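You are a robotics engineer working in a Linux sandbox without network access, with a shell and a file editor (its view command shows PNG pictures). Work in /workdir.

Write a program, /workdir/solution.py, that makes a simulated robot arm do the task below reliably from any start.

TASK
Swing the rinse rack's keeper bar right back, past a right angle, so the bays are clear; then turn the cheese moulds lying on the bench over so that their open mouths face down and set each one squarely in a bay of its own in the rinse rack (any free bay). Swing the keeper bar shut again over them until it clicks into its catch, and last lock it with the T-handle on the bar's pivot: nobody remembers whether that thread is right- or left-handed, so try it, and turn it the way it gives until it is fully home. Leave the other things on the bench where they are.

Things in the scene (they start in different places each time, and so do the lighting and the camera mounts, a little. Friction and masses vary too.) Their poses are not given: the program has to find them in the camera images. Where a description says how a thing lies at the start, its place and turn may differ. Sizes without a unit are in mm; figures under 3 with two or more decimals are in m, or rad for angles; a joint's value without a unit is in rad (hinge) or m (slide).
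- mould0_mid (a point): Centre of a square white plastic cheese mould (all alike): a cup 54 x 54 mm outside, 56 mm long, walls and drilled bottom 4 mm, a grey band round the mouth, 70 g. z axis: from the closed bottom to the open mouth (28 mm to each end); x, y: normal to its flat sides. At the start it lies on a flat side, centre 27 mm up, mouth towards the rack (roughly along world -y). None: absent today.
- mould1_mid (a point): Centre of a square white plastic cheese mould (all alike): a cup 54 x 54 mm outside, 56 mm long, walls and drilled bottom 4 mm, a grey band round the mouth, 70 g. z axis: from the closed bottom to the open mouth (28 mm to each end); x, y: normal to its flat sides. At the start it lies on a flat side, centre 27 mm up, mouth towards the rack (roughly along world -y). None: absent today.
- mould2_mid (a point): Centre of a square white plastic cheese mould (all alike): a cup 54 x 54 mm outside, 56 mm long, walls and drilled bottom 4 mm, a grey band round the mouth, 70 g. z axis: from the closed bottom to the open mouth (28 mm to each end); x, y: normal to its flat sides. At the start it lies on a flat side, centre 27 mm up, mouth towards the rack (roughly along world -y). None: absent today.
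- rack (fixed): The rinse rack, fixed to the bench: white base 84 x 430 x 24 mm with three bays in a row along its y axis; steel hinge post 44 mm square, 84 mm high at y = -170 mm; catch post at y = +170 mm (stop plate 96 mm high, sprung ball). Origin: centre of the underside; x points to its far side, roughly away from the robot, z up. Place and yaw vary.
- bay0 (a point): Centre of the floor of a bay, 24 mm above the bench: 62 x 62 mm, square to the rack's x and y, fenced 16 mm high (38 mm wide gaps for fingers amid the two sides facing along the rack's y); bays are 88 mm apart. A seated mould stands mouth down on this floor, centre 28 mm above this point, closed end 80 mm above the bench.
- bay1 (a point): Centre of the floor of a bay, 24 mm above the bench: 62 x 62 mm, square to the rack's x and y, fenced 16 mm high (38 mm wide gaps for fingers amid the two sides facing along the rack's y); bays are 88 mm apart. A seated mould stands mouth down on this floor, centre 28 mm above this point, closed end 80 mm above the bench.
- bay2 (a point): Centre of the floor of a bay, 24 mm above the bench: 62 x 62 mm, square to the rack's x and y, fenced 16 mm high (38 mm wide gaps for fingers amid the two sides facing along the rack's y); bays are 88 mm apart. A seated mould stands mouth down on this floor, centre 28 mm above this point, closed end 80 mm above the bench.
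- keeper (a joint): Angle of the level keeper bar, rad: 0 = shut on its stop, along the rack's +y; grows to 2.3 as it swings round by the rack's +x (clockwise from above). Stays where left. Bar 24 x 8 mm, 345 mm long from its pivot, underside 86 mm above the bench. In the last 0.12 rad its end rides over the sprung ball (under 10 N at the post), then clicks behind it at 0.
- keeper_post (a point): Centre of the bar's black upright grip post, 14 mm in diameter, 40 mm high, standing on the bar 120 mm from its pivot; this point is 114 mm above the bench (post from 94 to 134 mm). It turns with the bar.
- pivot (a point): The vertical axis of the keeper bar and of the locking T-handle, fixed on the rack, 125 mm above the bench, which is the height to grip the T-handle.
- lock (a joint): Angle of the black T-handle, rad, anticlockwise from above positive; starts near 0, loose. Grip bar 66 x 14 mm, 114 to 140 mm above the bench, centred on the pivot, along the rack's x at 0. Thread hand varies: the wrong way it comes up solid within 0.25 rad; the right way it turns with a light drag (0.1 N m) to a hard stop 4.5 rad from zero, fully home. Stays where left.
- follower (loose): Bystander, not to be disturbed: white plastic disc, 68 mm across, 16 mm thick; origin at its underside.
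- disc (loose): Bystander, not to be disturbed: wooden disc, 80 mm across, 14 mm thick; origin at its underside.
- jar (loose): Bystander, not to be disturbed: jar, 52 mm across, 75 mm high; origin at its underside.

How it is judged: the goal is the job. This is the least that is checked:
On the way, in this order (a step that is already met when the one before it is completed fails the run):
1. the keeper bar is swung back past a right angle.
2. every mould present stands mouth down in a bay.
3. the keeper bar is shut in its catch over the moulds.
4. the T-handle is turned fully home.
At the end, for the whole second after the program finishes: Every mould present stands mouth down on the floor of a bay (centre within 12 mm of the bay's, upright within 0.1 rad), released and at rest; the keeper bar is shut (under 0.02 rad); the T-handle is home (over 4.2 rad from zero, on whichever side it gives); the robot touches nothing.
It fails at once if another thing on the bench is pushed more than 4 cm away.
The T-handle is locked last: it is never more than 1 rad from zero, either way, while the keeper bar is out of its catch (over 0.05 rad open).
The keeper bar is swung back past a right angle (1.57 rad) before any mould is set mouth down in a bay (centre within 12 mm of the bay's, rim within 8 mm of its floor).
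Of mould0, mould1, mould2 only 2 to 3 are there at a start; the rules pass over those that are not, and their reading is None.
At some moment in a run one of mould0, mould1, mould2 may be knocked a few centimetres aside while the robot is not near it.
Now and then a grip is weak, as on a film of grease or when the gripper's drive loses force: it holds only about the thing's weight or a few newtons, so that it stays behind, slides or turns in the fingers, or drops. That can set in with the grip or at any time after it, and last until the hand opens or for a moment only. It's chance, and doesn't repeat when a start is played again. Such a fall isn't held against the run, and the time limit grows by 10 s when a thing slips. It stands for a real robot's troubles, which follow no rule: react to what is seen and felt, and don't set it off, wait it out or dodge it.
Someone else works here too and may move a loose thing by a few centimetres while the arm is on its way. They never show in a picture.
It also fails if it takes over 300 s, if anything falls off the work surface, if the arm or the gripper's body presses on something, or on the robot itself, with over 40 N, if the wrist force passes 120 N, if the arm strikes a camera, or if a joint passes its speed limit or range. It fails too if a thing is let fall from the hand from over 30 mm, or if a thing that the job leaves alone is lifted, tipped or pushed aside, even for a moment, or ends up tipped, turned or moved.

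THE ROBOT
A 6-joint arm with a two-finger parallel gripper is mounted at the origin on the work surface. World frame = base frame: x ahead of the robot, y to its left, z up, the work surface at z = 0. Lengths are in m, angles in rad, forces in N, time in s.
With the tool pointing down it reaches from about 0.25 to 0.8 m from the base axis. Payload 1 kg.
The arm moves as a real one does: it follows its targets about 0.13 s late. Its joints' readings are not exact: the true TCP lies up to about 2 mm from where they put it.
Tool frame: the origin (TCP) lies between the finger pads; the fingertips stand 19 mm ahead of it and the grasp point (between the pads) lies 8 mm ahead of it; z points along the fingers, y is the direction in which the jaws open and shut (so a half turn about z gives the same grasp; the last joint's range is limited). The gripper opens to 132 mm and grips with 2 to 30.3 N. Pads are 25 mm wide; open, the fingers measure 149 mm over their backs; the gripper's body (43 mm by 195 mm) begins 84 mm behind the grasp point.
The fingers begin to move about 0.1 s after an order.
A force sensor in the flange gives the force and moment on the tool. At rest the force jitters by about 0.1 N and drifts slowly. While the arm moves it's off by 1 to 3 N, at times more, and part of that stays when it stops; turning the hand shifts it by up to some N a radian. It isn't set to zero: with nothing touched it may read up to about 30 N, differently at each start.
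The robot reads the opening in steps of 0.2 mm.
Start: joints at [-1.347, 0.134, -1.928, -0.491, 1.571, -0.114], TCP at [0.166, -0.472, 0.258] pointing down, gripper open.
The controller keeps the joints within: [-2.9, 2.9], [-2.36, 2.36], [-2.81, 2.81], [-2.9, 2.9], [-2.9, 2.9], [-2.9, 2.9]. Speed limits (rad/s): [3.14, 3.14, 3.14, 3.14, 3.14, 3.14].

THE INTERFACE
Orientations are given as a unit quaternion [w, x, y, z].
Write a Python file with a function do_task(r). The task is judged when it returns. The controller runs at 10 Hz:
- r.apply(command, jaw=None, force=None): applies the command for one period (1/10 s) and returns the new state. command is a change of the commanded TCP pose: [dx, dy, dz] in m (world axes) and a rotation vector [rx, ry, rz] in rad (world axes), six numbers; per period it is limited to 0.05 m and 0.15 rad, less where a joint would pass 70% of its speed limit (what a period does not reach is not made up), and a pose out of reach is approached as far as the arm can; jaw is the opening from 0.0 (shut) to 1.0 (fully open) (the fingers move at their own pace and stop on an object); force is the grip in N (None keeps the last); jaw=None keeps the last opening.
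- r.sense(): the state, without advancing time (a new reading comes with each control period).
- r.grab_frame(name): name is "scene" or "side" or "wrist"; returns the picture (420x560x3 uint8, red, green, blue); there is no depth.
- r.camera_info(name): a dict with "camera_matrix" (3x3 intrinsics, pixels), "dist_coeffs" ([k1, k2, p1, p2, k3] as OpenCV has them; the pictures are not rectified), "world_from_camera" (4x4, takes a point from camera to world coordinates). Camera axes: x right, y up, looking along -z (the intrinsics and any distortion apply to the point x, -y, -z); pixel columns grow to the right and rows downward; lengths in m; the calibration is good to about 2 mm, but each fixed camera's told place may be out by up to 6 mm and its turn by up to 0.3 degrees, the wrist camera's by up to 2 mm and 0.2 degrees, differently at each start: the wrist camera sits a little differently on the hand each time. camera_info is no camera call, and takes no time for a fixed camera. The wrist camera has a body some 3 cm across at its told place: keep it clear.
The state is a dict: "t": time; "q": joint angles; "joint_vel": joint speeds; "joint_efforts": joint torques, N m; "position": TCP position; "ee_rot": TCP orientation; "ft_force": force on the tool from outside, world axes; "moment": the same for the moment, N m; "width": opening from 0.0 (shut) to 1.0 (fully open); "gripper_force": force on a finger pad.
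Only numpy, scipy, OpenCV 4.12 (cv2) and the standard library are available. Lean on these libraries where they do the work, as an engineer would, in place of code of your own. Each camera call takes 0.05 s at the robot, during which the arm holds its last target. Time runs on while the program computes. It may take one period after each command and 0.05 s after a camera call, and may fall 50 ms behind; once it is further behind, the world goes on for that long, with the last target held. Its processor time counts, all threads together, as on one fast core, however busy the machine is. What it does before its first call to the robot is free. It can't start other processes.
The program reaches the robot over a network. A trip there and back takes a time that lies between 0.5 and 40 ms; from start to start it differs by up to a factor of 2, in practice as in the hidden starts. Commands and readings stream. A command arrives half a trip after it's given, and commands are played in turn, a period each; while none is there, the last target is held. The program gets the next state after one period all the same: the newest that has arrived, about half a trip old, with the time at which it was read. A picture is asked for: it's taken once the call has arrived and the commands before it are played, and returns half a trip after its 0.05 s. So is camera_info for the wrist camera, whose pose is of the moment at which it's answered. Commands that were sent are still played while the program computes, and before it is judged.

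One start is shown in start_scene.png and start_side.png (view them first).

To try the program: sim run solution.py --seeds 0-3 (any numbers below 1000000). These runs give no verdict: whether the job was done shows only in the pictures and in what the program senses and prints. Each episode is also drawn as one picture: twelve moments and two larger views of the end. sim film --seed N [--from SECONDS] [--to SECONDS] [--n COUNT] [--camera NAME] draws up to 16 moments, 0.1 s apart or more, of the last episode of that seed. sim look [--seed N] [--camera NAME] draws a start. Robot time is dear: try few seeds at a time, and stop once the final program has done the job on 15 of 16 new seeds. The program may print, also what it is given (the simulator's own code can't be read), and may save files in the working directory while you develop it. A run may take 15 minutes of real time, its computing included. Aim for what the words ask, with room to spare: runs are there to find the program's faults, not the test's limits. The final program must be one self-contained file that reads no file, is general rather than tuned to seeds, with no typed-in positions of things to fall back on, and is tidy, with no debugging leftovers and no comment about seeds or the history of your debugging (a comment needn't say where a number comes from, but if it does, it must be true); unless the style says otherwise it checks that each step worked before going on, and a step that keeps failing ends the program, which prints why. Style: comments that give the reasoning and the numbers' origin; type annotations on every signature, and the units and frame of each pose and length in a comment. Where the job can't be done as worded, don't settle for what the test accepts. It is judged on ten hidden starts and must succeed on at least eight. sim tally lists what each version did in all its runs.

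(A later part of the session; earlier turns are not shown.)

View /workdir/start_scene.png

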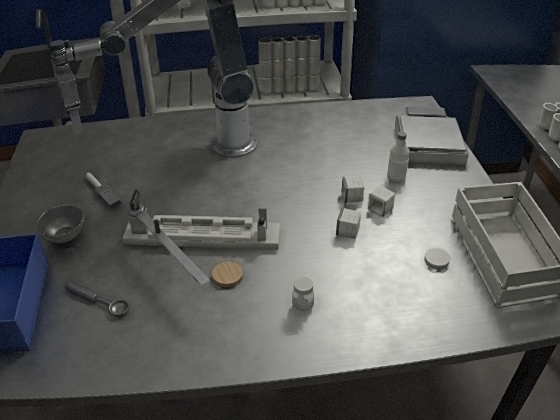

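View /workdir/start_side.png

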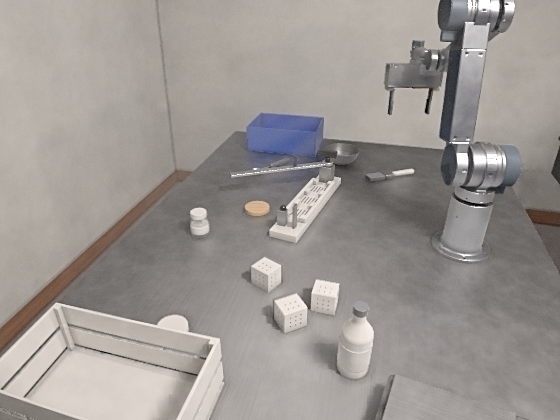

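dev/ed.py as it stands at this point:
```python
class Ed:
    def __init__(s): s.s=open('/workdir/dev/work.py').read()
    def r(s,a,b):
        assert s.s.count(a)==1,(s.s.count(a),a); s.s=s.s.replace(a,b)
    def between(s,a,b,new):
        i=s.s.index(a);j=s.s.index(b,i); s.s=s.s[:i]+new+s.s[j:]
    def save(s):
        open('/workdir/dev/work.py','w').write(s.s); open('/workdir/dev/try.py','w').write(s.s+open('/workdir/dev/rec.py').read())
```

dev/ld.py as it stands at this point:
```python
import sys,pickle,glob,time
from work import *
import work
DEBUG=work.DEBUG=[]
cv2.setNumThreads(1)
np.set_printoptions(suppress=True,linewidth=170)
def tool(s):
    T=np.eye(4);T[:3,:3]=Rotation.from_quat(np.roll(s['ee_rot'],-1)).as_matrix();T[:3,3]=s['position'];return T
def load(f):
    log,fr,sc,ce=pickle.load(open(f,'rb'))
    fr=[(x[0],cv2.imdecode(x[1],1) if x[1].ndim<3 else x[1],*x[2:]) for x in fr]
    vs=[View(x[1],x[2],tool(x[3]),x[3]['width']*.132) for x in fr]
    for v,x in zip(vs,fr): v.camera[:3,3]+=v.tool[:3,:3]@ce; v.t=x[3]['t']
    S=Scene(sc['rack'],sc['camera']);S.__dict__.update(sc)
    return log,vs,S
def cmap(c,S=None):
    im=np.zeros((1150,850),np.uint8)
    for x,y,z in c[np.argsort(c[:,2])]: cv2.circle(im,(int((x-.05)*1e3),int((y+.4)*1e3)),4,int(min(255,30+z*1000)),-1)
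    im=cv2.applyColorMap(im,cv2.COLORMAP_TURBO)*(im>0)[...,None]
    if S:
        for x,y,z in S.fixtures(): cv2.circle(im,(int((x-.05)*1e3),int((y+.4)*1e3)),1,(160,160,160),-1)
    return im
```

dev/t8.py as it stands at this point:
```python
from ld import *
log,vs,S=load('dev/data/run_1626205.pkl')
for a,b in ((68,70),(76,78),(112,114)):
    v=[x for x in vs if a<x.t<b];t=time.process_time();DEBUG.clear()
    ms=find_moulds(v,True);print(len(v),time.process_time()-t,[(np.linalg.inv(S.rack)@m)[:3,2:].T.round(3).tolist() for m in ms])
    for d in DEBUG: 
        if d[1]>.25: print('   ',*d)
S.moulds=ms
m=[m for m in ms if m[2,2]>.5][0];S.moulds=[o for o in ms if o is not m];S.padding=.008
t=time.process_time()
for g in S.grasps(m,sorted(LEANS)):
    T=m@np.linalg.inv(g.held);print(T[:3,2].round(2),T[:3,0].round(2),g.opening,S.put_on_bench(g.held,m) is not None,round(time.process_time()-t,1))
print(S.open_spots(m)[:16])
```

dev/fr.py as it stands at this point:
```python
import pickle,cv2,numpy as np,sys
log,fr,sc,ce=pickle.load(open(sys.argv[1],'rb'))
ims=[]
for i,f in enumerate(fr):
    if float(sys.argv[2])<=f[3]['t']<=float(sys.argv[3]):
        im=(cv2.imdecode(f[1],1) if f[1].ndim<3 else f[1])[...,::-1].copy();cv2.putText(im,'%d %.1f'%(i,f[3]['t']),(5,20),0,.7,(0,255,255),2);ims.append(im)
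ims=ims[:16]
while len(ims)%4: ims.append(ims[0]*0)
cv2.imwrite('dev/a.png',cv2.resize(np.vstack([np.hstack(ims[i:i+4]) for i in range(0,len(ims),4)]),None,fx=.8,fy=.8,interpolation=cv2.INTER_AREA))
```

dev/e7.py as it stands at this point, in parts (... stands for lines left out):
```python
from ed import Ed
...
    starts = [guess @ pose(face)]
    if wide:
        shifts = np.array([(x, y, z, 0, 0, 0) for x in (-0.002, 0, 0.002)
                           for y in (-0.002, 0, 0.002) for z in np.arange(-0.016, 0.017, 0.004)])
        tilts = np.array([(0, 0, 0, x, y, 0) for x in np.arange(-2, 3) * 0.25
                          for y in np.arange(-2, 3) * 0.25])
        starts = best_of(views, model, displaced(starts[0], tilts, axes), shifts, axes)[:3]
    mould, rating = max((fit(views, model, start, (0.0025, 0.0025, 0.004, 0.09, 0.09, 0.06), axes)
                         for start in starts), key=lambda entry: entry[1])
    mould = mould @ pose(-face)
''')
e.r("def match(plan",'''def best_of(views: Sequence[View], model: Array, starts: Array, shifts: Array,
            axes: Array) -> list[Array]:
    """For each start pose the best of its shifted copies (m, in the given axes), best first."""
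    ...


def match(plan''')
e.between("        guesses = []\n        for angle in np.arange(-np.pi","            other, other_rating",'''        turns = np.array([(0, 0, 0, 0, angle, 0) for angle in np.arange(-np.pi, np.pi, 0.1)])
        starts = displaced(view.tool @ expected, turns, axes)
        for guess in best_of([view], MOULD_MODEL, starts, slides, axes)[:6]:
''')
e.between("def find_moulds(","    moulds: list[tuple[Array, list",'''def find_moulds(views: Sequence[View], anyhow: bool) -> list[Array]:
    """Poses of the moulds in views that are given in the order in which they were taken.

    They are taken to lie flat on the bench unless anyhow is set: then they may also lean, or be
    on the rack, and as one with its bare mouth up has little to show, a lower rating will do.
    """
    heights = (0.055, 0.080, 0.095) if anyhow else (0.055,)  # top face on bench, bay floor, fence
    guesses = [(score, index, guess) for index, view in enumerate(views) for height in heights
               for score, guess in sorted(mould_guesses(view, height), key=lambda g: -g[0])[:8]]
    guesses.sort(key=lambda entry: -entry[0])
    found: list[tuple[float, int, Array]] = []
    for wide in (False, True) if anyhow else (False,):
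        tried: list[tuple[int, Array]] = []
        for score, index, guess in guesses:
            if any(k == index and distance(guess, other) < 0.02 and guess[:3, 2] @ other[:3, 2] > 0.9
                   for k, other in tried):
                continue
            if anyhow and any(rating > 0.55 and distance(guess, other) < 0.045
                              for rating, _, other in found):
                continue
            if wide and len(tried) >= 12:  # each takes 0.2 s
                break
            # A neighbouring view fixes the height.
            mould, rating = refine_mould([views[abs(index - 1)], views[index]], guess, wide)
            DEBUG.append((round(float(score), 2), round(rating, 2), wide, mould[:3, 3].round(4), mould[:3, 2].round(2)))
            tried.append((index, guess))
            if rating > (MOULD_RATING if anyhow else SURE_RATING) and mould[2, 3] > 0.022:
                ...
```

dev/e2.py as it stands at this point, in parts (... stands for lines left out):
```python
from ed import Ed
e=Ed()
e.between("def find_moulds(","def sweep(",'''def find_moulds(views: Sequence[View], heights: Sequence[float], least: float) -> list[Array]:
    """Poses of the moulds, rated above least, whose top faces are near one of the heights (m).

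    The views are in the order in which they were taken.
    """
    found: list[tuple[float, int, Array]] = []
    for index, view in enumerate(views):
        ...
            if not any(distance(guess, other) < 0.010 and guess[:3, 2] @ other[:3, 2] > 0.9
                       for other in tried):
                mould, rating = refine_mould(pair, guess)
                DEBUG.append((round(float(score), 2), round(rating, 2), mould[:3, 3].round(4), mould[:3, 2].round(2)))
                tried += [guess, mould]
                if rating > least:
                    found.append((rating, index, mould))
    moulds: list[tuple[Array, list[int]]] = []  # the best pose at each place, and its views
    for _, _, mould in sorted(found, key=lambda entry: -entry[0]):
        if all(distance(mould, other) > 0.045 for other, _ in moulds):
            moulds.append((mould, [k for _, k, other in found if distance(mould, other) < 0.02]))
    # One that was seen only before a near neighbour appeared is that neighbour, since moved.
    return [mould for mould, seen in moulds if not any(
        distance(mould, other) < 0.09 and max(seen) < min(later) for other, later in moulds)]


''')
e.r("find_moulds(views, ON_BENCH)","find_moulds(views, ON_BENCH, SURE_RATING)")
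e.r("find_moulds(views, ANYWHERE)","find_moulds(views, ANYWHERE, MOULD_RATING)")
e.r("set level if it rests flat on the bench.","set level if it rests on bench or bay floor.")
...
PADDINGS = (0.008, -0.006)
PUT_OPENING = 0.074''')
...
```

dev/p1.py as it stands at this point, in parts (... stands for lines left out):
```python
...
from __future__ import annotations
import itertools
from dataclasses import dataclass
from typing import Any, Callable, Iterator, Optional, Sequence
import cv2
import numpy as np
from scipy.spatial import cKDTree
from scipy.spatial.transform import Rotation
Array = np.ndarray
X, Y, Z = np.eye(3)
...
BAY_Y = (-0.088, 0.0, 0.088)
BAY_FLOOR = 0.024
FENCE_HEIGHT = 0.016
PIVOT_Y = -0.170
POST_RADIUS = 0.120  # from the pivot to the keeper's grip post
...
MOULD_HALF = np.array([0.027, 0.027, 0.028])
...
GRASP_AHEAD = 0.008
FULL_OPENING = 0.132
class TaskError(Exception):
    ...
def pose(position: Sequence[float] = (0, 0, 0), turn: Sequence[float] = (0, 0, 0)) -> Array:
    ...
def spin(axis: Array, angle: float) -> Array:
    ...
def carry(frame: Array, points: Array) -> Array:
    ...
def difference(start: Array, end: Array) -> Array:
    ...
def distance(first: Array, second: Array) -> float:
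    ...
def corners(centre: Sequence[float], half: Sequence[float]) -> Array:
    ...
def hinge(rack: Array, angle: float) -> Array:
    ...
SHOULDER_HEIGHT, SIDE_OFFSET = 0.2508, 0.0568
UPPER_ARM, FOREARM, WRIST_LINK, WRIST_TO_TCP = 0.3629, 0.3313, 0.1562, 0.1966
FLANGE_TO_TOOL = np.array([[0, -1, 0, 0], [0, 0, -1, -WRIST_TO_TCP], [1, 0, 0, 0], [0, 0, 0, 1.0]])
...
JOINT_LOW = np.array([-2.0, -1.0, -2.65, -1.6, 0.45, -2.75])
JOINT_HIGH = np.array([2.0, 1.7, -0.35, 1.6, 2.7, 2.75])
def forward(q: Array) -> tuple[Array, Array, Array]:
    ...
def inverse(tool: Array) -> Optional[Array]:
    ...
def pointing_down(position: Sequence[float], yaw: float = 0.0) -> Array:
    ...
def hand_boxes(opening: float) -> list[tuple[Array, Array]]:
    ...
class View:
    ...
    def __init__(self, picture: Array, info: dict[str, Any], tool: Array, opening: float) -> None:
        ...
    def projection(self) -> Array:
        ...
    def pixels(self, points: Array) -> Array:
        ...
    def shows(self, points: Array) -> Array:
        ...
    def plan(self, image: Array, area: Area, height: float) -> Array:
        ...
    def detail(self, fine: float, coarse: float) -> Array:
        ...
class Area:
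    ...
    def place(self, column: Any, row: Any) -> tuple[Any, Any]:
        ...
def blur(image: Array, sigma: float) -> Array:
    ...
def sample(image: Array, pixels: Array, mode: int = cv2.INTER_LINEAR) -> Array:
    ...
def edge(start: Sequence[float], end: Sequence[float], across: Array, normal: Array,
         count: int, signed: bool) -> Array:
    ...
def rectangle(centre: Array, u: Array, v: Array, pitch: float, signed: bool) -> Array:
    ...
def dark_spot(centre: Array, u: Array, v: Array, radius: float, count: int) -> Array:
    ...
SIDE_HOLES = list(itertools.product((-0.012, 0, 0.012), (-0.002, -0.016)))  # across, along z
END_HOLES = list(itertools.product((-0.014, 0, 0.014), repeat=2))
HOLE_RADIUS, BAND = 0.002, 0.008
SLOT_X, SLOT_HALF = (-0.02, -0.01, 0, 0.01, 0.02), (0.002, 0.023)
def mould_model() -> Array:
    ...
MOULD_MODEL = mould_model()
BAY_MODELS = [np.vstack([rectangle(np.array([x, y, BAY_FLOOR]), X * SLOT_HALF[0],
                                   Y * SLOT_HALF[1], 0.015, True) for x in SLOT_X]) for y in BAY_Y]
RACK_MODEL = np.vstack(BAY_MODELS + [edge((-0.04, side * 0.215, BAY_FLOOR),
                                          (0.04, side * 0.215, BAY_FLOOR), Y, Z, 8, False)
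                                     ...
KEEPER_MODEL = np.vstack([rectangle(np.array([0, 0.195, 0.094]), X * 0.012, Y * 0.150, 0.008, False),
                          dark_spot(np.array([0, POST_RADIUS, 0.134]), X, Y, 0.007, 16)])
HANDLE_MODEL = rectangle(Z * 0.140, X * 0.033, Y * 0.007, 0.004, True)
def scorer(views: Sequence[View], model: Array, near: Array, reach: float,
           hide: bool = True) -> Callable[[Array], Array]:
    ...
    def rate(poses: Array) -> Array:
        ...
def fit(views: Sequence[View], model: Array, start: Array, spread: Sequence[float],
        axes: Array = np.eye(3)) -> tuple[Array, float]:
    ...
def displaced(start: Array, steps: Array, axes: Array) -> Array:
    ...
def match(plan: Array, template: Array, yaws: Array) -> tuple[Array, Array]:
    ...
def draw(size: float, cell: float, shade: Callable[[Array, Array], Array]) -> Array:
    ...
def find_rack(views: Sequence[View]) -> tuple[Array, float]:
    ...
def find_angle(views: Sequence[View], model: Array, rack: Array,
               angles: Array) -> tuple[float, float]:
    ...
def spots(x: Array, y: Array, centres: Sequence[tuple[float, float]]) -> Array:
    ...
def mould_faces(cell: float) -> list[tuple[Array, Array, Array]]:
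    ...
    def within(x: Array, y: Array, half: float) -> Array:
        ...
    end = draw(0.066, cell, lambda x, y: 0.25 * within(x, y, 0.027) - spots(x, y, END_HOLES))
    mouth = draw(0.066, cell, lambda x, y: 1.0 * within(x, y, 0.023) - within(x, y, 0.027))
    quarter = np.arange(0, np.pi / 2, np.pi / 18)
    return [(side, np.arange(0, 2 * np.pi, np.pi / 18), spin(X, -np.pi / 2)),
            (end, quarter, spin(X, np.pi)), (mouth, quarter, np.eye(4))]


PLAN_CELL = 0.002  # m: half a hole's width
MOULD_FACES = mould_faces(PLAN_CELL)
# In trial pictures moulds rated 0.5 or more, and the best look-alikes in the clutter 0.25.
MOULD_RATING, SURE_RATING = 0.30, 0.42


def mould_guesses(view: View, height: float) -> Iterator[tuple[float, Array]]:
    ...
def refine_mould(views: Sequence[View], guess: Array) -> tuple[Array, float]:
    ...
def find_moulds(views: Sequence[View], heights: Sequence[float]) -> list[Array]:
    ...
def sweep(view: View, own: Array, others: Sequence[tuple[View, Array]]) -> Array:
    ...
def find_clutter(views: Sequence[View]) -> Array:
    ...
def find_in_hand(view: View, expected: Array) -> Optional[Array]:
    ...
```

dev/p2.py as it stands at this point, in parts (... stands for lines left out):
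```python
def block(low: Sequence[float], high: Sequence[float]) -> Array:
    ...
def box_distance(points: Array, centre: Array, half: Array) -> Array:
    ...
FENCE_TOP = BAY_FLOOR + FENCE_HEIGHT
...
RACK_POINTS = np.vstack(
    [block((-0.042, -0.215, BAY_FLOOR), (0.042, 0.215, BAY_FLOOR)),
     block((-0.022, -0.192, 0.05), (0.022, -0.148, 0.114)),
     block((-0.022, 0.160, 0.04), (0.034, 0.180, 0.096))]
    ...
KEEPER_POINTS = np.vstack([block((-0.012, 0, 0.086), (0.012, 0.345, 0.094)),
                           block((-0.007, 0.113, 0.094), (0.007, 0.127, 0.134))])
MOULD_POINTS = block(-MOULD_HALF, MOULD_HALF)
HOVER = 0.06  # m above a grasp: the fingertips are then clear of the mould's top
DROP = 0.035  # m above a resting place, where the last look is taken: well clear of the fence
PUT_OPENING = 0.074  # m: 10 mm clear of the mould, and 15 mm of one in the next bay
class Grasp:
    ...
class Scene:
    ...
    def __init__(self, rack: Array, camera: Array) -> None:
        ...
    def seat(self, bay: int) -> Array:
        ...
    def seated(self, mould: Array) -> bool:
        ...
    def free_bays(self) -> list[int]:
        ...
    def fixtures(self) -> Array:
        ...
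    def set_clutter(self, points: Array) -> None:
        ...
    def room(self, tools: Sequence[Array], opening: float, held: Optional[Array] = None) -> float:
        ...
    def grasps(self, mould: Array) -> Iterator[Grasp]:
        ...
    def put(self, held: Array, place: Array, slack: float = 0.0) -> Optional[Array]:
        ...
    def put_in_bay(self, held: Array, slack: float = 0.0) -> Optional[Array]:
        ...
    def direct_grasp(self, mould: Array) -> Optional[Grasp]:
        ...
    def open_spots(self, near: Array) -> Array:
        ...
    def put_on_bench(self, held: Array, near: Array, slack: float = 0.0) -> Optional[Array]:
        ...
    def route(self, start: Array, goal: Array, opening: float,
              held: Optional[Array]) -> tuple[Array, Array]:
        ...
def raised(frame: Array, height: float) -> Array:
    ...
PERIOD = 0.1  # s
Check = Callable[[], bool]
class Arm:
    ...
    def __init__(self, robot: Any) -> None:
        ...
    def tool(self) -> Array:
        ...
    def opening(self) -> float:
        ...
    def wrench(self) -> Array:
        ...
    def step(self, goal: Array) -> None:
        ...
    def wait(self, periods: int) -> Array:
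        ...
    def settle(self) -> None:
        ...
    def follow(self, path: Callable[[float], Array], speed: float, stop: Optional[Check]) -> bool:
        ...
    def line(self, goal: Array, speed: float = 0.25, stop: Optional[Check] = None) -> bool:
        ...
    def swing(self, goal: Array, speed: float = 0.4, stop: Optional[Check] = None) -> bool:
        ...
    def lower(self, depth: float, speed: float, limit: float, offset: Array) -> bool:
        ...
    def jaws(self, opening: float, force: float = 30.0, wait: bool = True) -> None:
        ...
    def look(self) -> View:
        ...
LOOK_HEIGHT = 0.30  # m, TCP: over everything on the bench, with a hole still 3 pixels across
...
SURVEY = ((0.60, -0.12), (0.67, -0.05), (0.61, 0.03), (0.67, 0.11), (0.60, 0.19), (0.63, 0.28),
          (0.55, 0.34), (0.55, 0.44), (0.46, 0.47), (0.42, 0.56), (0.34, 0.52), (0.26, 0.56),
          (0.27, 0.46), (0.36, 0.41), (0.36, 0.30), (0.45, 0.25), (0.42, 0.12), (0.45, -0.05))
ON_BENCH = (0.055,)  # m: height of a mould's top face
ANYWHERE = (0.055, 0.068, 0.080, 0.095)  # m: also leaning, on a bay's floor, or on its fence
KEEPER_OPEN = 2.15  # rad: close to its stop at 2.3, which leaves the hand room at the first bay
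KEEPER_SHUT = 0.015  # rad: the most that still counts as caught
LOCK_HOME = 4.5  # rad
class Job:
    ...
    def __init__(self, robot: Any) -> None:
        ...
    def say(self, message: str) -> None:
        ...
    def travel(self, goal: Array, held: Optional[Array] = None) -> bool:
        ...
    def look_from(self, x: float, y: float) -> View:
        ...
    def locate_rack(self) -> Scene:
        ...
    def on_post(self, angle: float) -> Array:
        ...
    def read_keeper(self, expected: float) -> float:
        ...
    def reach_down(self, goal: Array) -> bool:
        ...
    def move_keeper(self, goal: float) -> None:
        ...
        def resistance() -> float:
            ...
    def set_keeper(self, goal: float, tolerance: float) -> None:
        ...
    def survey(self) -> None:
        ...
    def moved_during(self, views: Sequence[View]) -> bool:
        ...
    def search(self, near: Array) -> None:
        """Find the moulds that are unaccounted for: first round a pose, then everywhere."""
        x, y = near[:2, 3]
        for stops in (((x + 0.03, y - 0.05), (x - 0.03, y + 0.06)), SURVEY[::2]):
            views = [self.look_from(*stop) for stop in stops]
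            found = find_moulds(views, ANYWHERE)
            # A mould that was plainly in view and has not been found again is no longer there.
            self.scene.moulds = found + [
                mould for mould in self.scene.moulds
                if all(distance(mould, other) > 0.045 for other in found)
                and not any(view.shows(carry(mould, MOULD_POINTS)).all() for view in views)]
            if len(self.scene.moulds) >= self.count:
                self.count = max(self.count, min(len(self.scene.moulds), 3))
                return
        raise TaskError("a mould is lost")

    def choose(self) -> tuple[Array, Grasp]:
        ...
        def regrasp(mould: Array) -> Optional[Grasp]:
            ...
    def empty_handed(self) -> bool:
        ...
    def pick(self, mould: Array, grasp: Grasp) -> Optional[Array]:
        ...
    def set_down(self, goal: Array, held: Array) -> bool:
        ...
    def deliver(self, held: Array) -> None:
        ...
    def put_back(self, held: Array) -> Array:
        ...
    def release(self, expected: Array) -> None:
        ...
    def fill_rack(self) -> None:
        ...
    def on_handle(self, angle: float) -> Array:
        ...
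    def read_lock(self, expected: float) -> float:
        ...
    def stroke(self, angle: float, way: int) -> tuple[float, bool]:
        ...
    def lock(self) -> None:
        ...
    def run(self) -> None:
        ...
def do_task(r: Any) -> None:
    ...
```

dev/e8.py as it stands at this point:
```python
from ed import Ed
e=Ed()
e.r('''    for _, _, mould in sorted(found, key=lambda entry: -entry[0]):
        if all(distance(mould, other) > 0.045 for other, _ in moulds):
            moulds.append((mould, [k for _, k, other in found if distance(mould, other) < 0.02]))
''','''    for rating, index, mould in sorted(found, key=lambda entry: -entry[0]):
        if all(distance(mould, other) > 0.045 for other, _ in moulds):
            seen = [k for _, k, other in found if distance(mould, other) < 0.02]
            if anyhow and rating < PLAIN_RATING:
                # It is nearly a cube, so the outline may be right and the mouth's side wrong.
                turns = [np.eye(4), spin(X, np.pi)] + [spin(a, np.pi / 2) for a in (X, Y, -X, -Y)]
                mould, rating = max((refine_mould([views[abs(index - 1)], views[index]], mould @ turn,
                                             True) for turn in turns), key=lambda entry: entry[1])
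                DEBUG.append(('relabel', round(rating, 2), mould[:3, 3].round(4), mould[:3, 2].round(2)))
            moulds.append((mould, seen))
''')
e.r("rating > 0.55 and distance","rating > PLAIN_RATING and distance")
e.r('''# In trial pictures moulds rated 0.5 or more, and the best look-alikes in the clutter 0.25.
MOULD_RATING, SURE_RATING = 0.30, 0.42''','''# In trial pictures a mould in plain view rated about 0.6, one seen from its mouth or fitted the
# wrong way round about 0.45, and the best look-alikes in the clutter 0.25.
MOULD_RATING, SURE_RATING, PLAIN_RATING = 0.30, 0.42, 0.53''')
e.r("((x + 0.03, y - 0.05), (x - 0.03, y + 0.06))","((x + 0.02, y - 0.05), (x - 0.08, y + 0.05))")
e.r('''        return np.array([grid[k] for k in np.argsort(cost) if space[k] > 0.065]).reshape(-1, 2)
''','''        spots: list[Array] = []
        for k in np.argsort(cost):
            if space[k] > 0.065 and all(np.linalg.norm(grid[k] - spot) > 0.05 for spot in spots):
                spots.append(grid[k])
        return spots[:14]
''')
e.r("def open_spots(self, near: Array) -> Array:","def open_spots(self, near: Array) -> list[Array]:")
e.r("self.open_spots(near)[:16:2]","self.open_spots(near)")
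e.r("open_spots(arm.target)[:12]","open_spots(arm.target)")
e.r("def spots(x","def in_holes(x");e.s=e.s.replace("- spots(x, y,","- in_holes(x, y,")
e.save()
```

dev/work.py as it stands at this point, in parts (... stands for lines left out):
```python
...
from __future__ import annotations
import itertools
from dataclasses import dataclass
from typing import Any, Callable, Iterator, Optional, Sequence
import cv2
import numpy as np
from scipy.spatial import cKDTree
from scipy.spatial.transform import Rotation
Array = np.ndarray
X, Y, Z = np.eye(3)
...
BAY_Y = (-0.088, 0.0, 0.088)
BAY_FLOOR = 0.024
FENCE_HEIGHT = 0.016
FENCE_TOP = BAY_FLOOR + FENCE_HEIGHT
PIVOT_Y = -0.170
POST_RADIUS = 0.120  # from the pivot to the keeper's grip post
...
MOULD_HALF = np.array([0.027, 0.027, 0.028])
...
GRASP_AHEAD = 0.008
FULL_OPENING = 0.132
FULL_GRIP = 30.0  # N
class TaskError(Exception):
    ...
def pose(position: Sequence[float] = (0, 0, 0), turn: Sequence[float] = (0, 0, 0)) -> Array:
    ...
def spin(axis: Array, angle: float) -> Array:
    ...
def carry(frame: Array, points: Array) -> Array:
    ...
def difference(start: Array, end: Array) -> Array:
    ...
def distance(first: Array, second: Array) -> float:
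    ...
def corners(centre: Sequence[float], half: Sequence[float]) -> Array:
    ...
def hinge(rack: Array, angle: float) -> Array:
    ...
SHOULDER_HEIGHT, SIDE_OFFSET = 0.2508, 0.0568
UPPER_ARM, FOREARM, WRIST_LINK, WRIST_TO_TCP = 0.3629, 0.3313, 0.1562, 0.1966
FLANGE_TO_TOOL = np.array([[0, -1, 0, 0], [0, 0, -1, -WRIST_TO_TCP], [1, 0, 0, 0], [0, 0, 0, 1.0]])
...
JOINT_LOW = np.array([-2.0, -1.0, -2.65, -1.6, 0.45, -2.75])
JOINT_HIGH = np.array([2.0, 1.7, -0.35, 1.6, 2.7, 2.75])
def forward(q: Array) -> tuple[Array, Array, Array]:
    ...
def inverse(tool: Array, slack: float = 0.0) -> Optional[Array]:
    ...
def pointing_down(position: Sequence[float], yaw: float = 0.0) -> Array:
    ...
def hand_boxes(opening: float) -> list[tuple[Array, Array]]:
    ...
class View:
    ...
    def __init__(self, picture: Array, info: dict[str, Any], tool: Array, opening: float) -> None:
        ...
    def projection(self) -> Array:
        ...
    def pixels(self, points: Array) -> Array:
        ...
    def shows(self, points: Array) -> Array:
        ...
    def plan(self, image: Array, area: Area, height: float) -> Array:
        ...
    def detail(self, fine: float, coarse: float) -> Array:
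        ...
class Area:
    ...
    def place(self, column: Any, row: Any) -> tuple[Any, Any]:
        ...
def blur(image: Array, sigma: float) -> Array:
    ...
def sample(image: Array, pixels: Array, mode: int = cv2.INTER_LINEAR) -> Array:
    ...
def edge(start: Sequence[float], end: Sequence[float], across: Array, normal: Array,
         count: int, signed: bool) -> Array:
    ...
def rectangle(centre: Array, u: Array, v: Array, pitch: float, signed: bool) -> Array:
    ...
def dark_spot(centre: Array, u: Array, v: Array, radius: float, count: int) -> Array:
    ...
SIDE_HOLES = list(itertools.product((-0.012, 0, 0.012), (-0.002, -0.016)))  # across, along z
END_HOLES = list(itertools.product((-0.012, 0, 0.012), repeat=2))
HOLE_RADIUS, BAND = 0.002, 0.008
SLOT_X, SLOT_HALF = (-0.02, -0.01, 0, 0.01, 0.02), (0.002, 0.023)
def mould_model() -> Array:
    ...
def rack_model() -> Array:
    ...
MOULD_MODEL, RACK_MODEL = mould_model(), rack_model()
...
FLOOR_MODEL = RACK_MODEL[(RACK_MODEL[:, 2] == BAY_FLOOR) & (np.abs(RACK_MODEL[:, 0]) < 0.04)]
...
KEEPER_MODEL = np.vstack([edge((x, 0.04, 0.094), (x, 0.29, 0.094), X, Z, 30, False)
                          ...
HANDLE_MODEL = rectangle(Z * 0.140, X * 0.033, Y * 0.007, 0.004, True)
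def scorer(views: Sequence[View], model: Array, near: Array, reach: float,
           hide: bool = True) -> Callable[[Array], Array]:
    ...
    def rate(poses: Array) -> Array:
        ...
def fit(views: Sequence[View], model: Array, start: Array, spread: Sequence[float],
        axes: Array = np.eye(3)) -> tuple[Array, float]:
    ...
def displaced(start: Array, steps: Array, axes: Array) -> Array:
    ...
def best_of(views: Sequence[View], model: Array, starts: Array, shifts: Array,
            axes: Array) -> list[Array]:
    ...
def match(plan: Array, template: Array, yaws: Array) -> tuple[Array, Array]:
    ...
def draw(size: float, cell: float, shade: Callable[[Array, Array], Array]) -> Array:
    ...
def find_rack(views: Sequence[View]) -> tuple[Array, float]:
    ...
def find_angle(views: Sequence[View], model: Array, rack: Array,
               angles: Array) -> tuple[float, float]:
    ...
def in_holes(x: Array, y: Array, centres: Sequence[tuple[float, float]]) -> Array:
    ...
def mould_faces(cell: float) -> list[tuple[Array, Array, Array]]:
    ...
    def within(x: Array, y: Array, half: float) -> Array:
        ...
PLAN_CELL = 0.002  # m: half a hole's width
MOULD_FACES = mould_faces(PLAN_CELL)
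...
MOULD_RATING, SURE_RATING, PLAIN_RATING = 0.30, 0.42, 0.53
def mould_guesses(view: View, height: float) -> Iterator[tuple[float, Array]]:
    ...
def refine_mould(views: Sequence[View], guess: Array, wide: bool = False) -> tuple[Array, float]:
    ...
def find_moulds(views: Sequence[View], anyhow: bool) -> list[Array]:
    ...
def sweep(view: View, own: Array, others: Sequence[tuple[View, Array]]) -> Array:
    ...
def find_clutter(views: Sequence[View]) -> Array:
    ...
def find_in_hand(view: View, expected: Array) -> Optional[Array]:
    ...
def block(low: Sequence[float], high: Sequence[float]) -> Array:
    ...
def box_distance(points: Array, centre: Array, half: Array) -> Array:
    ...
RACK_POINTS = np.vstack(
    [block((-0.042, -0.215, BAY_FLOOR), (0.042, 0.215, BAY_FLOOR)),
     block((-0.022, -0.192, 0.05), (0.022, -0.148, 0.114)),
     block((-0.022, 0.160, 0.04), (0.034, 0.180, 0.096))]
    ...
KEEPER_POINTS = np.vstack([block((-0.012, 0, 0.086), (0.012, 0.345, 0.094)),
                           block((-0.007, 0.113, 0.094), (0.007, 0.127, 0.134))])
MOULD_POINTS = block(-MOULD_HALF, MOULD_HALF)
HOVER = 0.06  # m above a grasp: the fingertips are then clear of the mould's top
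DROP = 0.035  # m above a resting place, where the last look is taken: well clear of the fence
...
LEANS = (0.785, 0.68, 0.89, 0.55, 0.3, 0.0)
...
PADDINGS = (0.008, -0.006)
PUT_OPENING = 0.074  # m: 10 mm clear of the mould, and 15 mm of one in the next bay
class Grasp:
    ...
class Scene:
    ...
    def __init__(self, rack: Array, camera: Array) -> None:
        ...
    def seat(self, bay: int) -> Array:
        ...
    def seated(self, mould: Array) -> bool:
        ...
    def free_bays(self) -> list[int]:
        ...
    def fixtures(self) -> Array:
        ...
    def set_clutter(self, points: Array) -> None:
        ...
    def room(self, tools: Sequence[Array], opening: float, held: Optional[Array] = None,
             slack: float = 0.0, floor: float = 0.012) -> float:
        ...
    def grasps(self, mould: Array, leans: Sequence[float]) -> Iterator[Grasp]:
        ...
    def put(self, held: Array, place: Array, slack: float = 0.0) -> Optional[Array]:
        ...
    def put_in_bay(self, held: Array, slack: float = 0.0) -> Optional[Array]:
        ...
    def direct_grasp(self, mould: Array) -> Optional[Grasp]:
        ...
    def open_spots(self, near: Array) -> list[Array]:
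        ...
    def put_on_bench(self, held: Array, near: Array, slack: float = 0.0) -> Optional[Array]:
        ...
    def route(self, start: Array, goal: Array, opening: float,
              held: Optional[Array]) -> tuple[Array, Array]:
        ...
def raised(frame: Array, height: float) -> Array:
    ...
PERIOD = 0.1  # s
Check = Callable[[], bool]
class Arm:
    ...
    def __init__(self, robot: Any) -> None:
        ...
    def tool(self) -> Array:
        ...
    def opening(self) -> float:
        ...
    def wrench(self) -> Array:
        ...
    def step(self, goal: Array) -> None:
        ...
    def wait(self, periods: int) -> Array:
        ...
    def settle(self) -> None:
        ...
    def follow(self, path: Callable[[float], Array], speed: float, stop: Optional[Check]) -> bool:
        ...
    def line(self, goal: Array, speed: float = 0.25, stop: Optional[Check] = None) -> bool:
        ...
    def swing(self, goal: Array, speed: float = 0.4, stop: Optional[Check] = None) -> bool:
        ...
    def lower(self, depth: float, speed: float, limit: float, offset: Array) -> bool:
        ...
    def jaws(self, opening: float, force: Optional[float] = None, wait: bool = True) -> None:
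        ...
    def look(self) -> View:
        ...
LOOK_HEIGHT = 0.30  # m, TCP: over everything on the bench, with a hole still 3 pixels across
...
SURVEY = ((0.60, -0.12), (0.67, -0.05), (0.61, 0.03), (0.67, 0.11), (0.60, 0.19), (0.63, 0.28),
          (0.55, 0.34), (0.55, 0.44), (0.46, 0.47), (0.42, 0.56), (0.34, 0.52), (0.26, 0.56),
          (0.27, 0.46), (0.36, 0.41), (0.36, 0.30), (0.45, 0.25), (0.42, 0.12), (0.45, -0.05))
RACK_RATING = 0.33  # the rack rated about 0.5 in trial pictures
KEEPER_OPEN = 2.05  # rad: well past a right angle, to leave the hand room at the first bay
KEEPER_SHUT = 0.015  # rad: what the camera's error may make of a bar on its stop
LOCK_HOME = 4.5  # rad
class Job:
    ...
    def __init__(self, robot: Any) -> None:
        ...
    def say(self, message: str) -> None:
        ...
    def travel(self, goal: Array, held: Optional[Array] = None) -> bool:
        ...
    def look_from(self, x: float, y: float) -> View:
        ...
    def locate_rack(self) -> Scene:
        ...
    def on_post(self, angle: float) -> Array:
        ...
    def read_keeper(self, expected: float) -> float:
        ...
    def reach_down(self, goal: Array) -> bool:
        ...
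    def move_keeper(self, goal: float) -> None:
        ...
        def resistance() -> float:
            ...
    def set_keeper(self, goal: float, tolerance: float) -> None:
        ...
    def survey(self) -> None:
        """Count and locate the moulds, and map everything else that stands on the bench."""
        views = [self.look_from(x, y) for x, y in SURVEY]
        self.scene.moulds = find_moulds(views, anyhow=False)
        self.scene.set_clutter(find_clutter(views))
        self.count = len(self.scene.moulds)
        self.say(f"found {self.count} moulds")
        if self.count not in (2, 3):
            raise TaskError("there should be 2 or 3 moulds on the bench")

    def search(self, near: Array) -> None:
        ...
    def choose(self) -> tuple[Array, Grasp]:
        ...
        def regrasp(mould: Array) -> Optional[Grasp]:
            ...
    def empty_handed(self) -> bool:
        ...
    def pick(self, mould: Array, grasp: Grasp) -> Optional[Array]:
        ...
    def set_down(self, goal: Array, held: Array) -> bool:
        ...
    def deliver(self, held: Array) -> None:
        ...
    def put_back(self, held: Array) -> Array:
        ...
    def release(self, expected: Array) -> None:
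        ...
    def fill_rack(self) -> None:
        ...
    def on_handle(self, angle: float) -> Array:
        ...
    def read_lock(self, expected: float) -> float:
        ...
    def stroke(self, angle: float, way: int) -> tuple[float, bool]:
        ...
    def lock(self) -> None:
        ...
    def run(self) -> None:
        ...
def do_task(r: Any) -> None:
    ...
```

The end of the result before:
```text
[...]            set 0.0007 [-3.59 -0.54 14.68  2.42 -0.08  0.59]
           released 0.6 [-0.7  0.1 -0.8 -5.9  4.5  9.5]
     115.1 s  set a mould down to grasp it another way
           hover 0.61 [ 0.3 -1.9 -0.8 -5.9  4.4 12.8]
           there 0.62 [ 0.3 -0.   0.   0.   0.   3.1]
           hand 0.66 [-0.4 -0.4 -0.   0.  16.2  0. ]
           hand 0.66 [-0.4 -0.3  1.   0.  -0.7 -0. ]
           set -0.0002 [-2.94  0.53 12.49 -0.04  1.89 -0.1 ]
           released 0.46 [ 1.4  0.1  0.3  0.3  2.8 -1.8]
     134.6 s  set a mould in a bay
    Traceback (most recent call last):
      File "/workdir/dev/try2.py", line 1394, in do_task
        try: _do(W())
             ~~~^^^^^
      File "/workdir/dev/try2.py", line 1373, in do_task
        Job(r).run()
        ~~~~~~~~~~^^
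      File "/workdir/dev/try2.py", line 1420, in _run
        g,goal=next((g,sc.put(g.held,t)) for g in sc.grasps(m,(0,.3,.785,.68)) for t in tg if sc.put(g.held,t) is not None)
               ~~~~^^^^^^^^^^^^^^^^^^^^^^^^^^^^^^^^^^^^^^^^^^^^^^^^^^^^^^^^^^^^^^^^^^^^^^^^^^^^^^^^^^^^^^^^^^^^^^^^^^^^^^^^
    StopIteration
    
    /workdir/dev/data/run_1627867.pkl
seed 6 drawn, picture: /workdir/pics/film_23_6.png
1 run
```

```bash
cd /workdir; cat > dev/e10.py <<'E'
from ed import Ed
e=Ed()
e.between("    mould, rating = max((fit(views, model, start, (0.0025","def find_moulds(",'''    tilt = 0.09 if wide else 0.05
    mould, rating = max((fit(views, model, start, (0.0025, 0.0025, 0.004, tilt, tilt, 0.06), axes)
                         for start in starts), key=lambda entry: entry[1])
    mould = mould @ pose(-face)
    if carry(mould, MOULD_CORNERS)[:, 2].min() < -0.006:  # sunk into the bench
        rating = 0.0
    start = levelled(mould)
    start = levelled(guess) if start is None else start
    if start is not None:
        level, level_rating = fit(views, MOULD_MODEL, start, (0.003, 0.003, 0, 0, 0, 0.04))
        if level_rating > 0.93 * rating:  # more freedom always rates a little higher
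            return level, level_rating
    return mould, rating


def levelled(mould: Array) -> Optional[Array]:
    """The pose set flat on the bench or a bay's floor; None unless it is nearly there."""
    axis = np.abs(mould[2, :3]).argmax()
    up = mould[:3, axis] * np.sign(mould[2, axis])
    rest = MOULD_HALF[axis] + (BAY_FLOOR if mould[2, 3] > 0.04 else 0.0)
    if up[2] < np.cos(0.18) or abs(mould[2, 3] - rest) > 0.008:
        return None
    level = mould.copy()
    level[:3, :3] = Rotation.align_vectors([Z], [up])[0].as_matrix() @ mould[:3, :3]
    level[2, 3] = rest
    return level


''')
e.r("PLAN_CELL = 0.002","MOULD_CORNERS = corners((0, 0, 0), MOULD_HALF)\nPLAN_CELL = 0.002")
e.r("view.shows(carry(mould, MOULD_POINTS)).all()","view.shows(carry(mould, MOULD_CORNERS)).all()")
e.r("def find_moulds(views: Sequence[View], anyhow: bool) -> list[Array]:\n    \"\"\"Poses of the moulds in views that are given in the order in which they were taken.","def find_moulds(views: Sequence[View], anyhow: bool) -> list[tuple[Array, float]]:\n    \"\"\"Poses and ratings of the moulds, best first, in views given in the order of taking.")
e.r("            if rating > (MOULD_RATING if anyhow else SURE_RATING) and mould[2, 3] > 0.022:","            # The bolts round the robot's foot look like a mould's holes.\n            if rating > (MOULD_RATING if anyhow else SURE_RATING) and np.hypot(*mould[:2, 3]) > 0.17:")
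e.r("    moulds: list[tuple[Array, list[int]]] = []","    moulds: list[tuple[Array, float, list[int]]] = []")
e.r("for other, _ in moulds):","for other, _, _ in moulds):")
e.r("moulds.append((mould, seen))","moulds.append((mould, rating, seen))")
e.r('''    return [mould for mould, seen in moulds if not any(
        distance(mould, other) < 0.09 and max(seen) < min(later) for other, later in moulds)]''','''    return sorted(((mould, rating) for mould, rating, seen in moulds if anyhow or not any(
        distance(mould, other) < 0.09 and max(seen) < min(later) for other, _, later in moulds)),
        key=lambda entry: -entry[1])''')
e.r("self.scene.moulds = find_moulds(views, anyhow=False)","self.scene.moulds = [mould for mould, _ in find_moulds(views, anyhow=False)]")
e.between("            # A mould that was plainly in view and has","        raise TaskError(\"a mould is lost\")",'''            # A mould that was in plain view and has not been found again is no longer there.
            moulds = [mould for mould in self.scene.moulds
                      if all(distance(mould, other) > 0.045 for other, _ in found)
                      and sum(view.shows(carry(mould, MOULD_CORNERS)).all() for view in views) < 2]
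            for mould, rating in found:
                # Only a clear sighting may add to the count.
                if len(moulds) < (3 if rating > PLAIN_RATING else self.count):
                    moulds.append(mould)
            self.scene.moulds = moulds
            if len(moulds) >= self.count:
                self.count = len(moulds)
                return
''')
e.save()
E
python3 dev/e10.py; cat > dev/t8.py <<'E'
from ld import *
for f,rs in (('1626205',((68,70),(76,78),(112,114))),('1627867',((65,70),(83,87),(96,101)))):
  log,vs,S=load('dev/data/run_%s.pkl'%f)
  for a,b in rs:
    v=[x for x in vs if a<x.t<b and abs(x.tool[2,3]-.3)<.01];t=time.process_time();DEBUG.clear()
    if len(v)<2: print([round(x.t) for x in vs]);continue
    ms=find_moulds(v,True);print(len(v),round(time.process_time()-t,1),[((np.linalg.inv(S.rack)@m)[:3,2:].T.round(3).tolist(),round(r,2)) for m,r in ms])
for v in vs:
    if 77<v.t<84: print(v.t,[(difference(S.seat(0),m).round(3),r) for m,r in [refine_mould([v],S.seat(0))]])
E
OMP_NUM_THREADS=1 python3 dev/t8.py;  python3 dev/fr.py dev/data/run_1627867.pkl 65 116
```

View /workdir/dev/a.png

```text
2 1.4 [([[0.408, -0.022, -0.913], [0.008, 0.087, 0.063]], 0.6)]
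2 0.6 [([[0.623, -0.782, 0.0], [-0.384, 0.314, 0.027]], 0.6), ([[0.774, -0.634, 0.0], [-0.207, 0.56, 0.027]], 0.55)]
2 1.5 [([[0.0, 0.0, -1.0], [0.002, -0.092, 0.052]], 0.62), ([[0.407, -0.029, -0.913], [0.007, 0.086, 0.062]], 0.59), ([[-0.326, -0.009, 0.945], [0.001, -0.006, 0.06]], 0.43)]
2 1.2 [([[-0.229, -0.974, -0.0], [0.12, 0.172, 0.027]], 0.61), ([[0.411, -0.098, -0.906], [0.003, 0.08, 0.061]], 0.6), ([[0.139, -0.99, -0.0], [-0.136, 0.426, 0.027]], 0.52)]
2 0.7 [([[0.0, -0.0, -1.0], [0.0, -0.089, 0.052]], 0.62)]
2 1.2 [([[0.0, 0.0, -1.0], [0.001, -0.089, 0.052]], 0.6), ([[-0.023, -0.252, 0.967], [0.009, 0.102, 0.058]], 0.31)]
81.0333 [(array([ 0.002, -0.002, -0.003, -0.025, -0.147,  0.07 ]), 0.49772534729745616)]
83.4 [(array([ 0.   , -0.001,  0.   ,  0.   , -0.   , -0.001]), 0.6139143486140336)]
```

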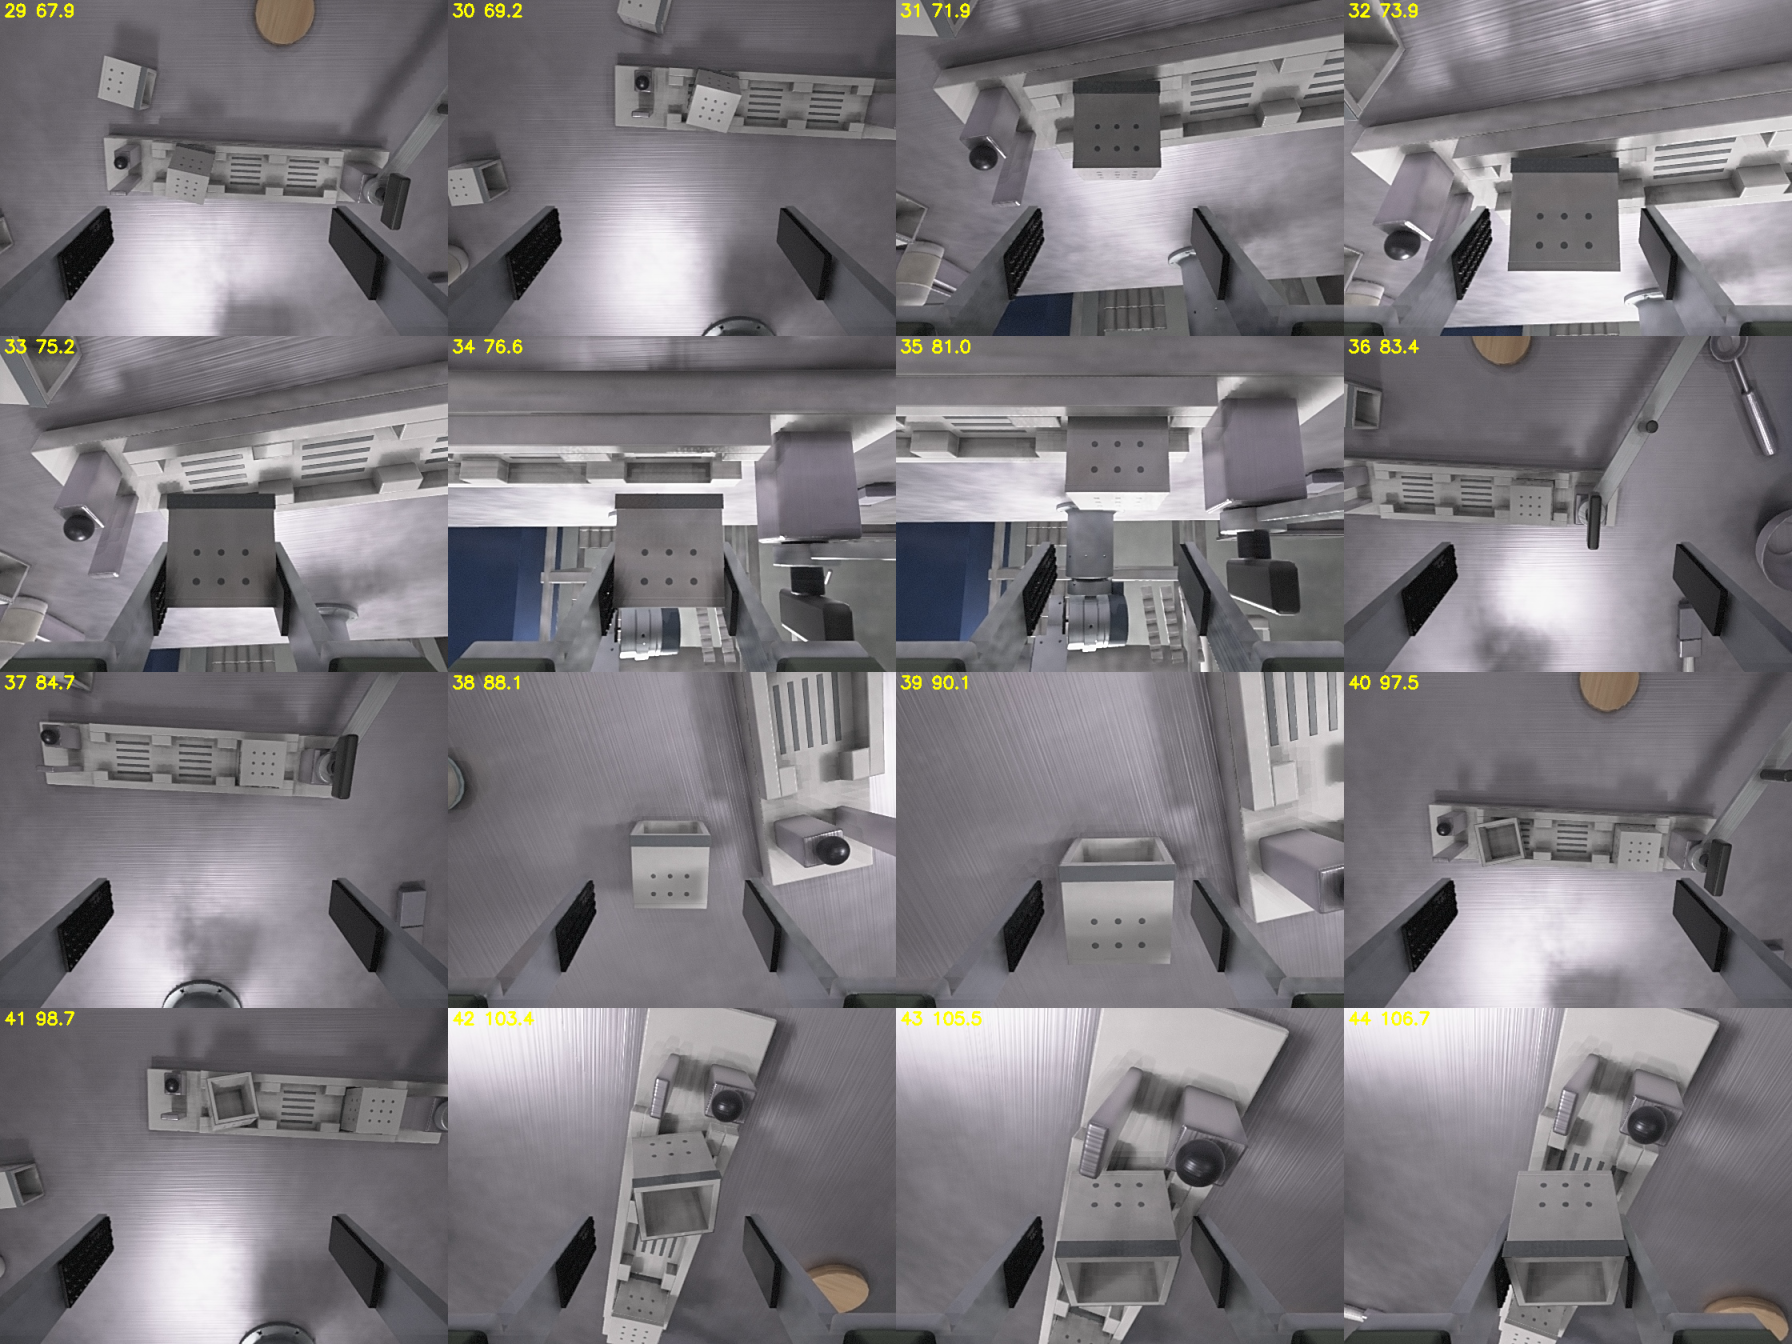

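```bash
cd /workdir; cat > dev/e11.py <<'E'
from ed import Ed
e=Ed()
e.r('''# In trial pictures a mould in plain view rated about 0.6, one seen from its mouth or fitted the
# wrong way round about 0.45, and the best look-alikes in the clutter 0.25.
MOULD_RATING, SURE_RATING, PLAIN_RATING = 0.30, 0.42, 0.53''','''# In trial pictures a mould in plain view rated about 0.6, one fitted the wrong way round up to
# 0.5, one seen only from its mouth 0.3 to 0.45, and look-alikes among the clutter up to 0.25.
FAINT_RATING, MOULD_RATING, SURE_RATING, PLAIN_RATING = 0.22, 0.30, 0.42, 0.53''')
e.r("(MOULD_RATING if anyhow else SURE_RATING)","(FAINT_RATING if anyhow else SURE_RATING)")
e.r("            found = find_moulds(views, anyhow=True)\n",'''            found = [(mould, rating) for mould, rating in find_moulds(views, anyhow=True)
                     if rating > MOULD_RATING or np.hypot(*(mould - near)[:2, 3]) < 0.15]
''')
e.r('''            if abs(angle) < 0.35:  # it has not passed the place of the wrong way's stop''','''            if solid and abs(angle) < 0.35:  # the wrong way's stop''')
e.r('''            if anyhow and rating < PLAIN_RATING:
''','''            if anyhow and rating < PLAIN_RATING and len(moulds) < 4:
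''')
e.save()
E
python3 dev/e11.py; sim run dev/try.py --seeds 10-13 > dev/log.txt; grep -vE '^ +(hover|there|lock|released|cal|hand 0.[56]) ' dev/log.txt | grep -vE '^ +hand 0.[56]'
```

```text
seed 10: ran (281.5 s, 104.02 s of it while the program computed)
  peaks (forces smoothed over 0.04 s; joint_speed as a share of its limit): {'wrist_N': 40.9, 'joint_speed': 0.47}; upsets: ['mould1 knocked at 17.9 s']
  printed:
           keeper -0.8020000000000007 0.4351827480174877
           keeper -2.032000000000002 0.4538305600484212
      24.7 s  the keeper stands at 2.032 rad
      46.2 s  found 3 moulds
           set 0.0018 [ 1.21 -0.39  8.6   0.32  1.29 -0.05]
      67.0 s  set a mould in a bay
           set 0.0009 [-2.47 -0.76  8.69 -1.35  0.27 -0.28]
     142.3 s  set a mould down to grasp it another way
           set -0.0017 [ 0.55  0.33  2.48 -0.22 -0.09  0.07]
     161.3 s  set a mould in a bay
           set 0.0005 [-2.43 -1.51  9.16  0.75  1.2   0.35]
     215.8 s  set a mould down to grasp it another way
           set 0.0017 [-1.55  1.17  7.56  0.54  0.41  0.06]
     232.2 s  set a mould in a bay
     236.3 s  all 3 moulds are seated
           keeper -2.035000000000002 0.4507393307156033
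           resync [-0.6 -2.4  1.8 -2.8 -2.8 -3.4]
           resync [ 0.7  2.6 -2.  -0.7  2.5  4.5]
           keeper -0.0010000000000000425 0.45682635130705657
     252.5 s  the keeper stands at 0.001 rad
     260.1 s  the T-handle stands at -0.12 rad, solid
     268.0 s  the T-handle stands at 1.98 rad
     280.1 s  the T-handle stands at 4.49 rad, solid
     280.1 s  done
    /workdir/dev/data/run_1629362.pkl
seed 11: ran (154.55 s, 7.36 s of it while the program computed)
  peaks (forces smoothed over 0.04 s; joint_speed as a share of its limit): {'wrist_N': 29.27, 'joint_speed': 0.46}; upsets: ['mould2 knocked at 25.6 s']
  printed:
           keeper -0.4150000000000004 0.4579004005149559
           keeper -2.005000000000002 0.4171629658451787
      25.7 s  the keeper stands at 2.005 rad
      46.9 s  found 3 moulds
           set -0.0018 [ 0.45 -0.38  3.28 -0.01  0.22  0.  ]
      67.5 s  set a mould in a bay
           hand 0.13 [ 6.1 -2.2  0.6 -0.  29.9  0. ]
      75.2 s  the mould slipped out of the hand
           set 0.0007 [-0.46  1.33  9.32  0.26  1.36 -0.16]
      95.5 s  set a mould in a bay
           set 0.0008 [-1.41  0.39  9.77  0.13  1.5  -0.05]
     112.0 s  set a mould in a bay
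     115.2 s  all 3 moulds are seated
           keeper -2.008000000000002 0.41456178382590964
           keeper 0.004999999999999963 0.3983581331041124
     131.2 s  the keeper stands at -0.005 rad
     142.4 s  the T-handle stands at -3.16 rad
     153.1 s  the T-handle stands at -4.49 rad, solid
     153.1 s  done
    /workdir/dev/data/run_1620941.pkl
seed 12: ran (165.57 s, 7.83 s of it while the program computed)
  peaks (forces smoothed over 0.04 s; joint_speed as a share of its limit): {'wrist_N': 24.72, 'joint_speed': 0.51}; upsets: ['mould0 knocked at 16.7 s']
  printed:
           keeper -0.4000000000000004 0.35904788970947266
           keeper -2.017000000000002 0.3106789235715513
      26.0 s  the keeper stands at 2.017 rad
      47.2 s  found 3 moulds
           set 0.0006 [-1.71  1.56  6.91  0.13  1.04 -0.13]
      67.3 s  set a mould in a bay
           hand 0.7 [ 0.   0.1 -0.9 -0.   6.2 -0. ]
           set 0.0005 [-2.41  0.85  9.12  0.31  1.29 -0.07]
           set 0.0009 [-1.7  -2.06  9.6  -0.56  0.55 -0.01]
     100.3 s  set a mould down to grasp it another way
           hand 0.7 [ 0.1  0.1 -0.7  0.   9.1 -0. ]
           set 0.0004 [-1.75  0.17  7.    0.14  1.08 -0.02]
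     120.8 s  all 3 moulds are seated
           keeper -2.017000000000002 0.3160032696194119
           keeper 0.004999999999999963 0.47973848272252967
     136.7 s  the keeper stands at -0.005 rad
     144.1 s  the T-handle stands at -0.12 rad, solid
     152.3 s  the T-handle stands at 2.24 rad
     164.2 s  the T-handle stands at 4.51 rad, solid
     164.2 s  done
    /workdir/dev/data/run_1632711.pkl
seed 13: ran (188.04 s, 42.98 s of it while the program computed)
  peaks (forces smoothed over 0.04 s; joint_speed as a share of its limit): {'wrist_N': 37.45, 'joint_speed': 0.48}; upsets: ['mould1 was moved 32 mm at 29.7 s', 'mould1 knocked at 53.3 s']
  printed:
           keeper -0.5440000000000005 0.4043341742621528
           keeper -2.0200000000000022 0.3895980517069499
      25.6 s  the keeper stands at 2.020 rad
      46.6 s  found 2 moulds
           set 0.001 [-1.93  0.69  9.29  0.01  1.58 -0.1 ]
      67.8 s  set a mould in a bay
      71.6 s  the mould is not where it was
           set 0.0018 [-1.52 -0.67  7.69 -1.23  0.09 -0.23]
     126.0 s  set a mould down to grasp it another way
           set 0.0018 [-1.49 -0.17  7.09 -0.72  0.4  -0.14]
     138.6 s  set a mould in a bay
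     142.9 s  all 2 moulds are seated
           keeper -2.023000000000002 0.3910459589075159
           keeper 0.00199999999999996 0.4239623811509874
     158.9 s  the keeper stands at -0.002 rad
     166.4 s  the T-handle stands at -0.13 rad, solid
     174.7 s  the T-handle stands at 2.17 rad
     186.6 s  the T-handle stands at 4.49 rad, solid
     186.6 s  done
    /workdir/dev/data/run_1650371.pkl
seed 10 drawn, picture: /workdir/pics/film_27_10.png
seed 11 drawn, picture: /workdir/pics/film_27_11.png
seed 12 drawn, picture: /workdir/pics/film_27_12.png
seed 13 drawn, picture: /workdir/pics/film_27_13.png
4 run
```

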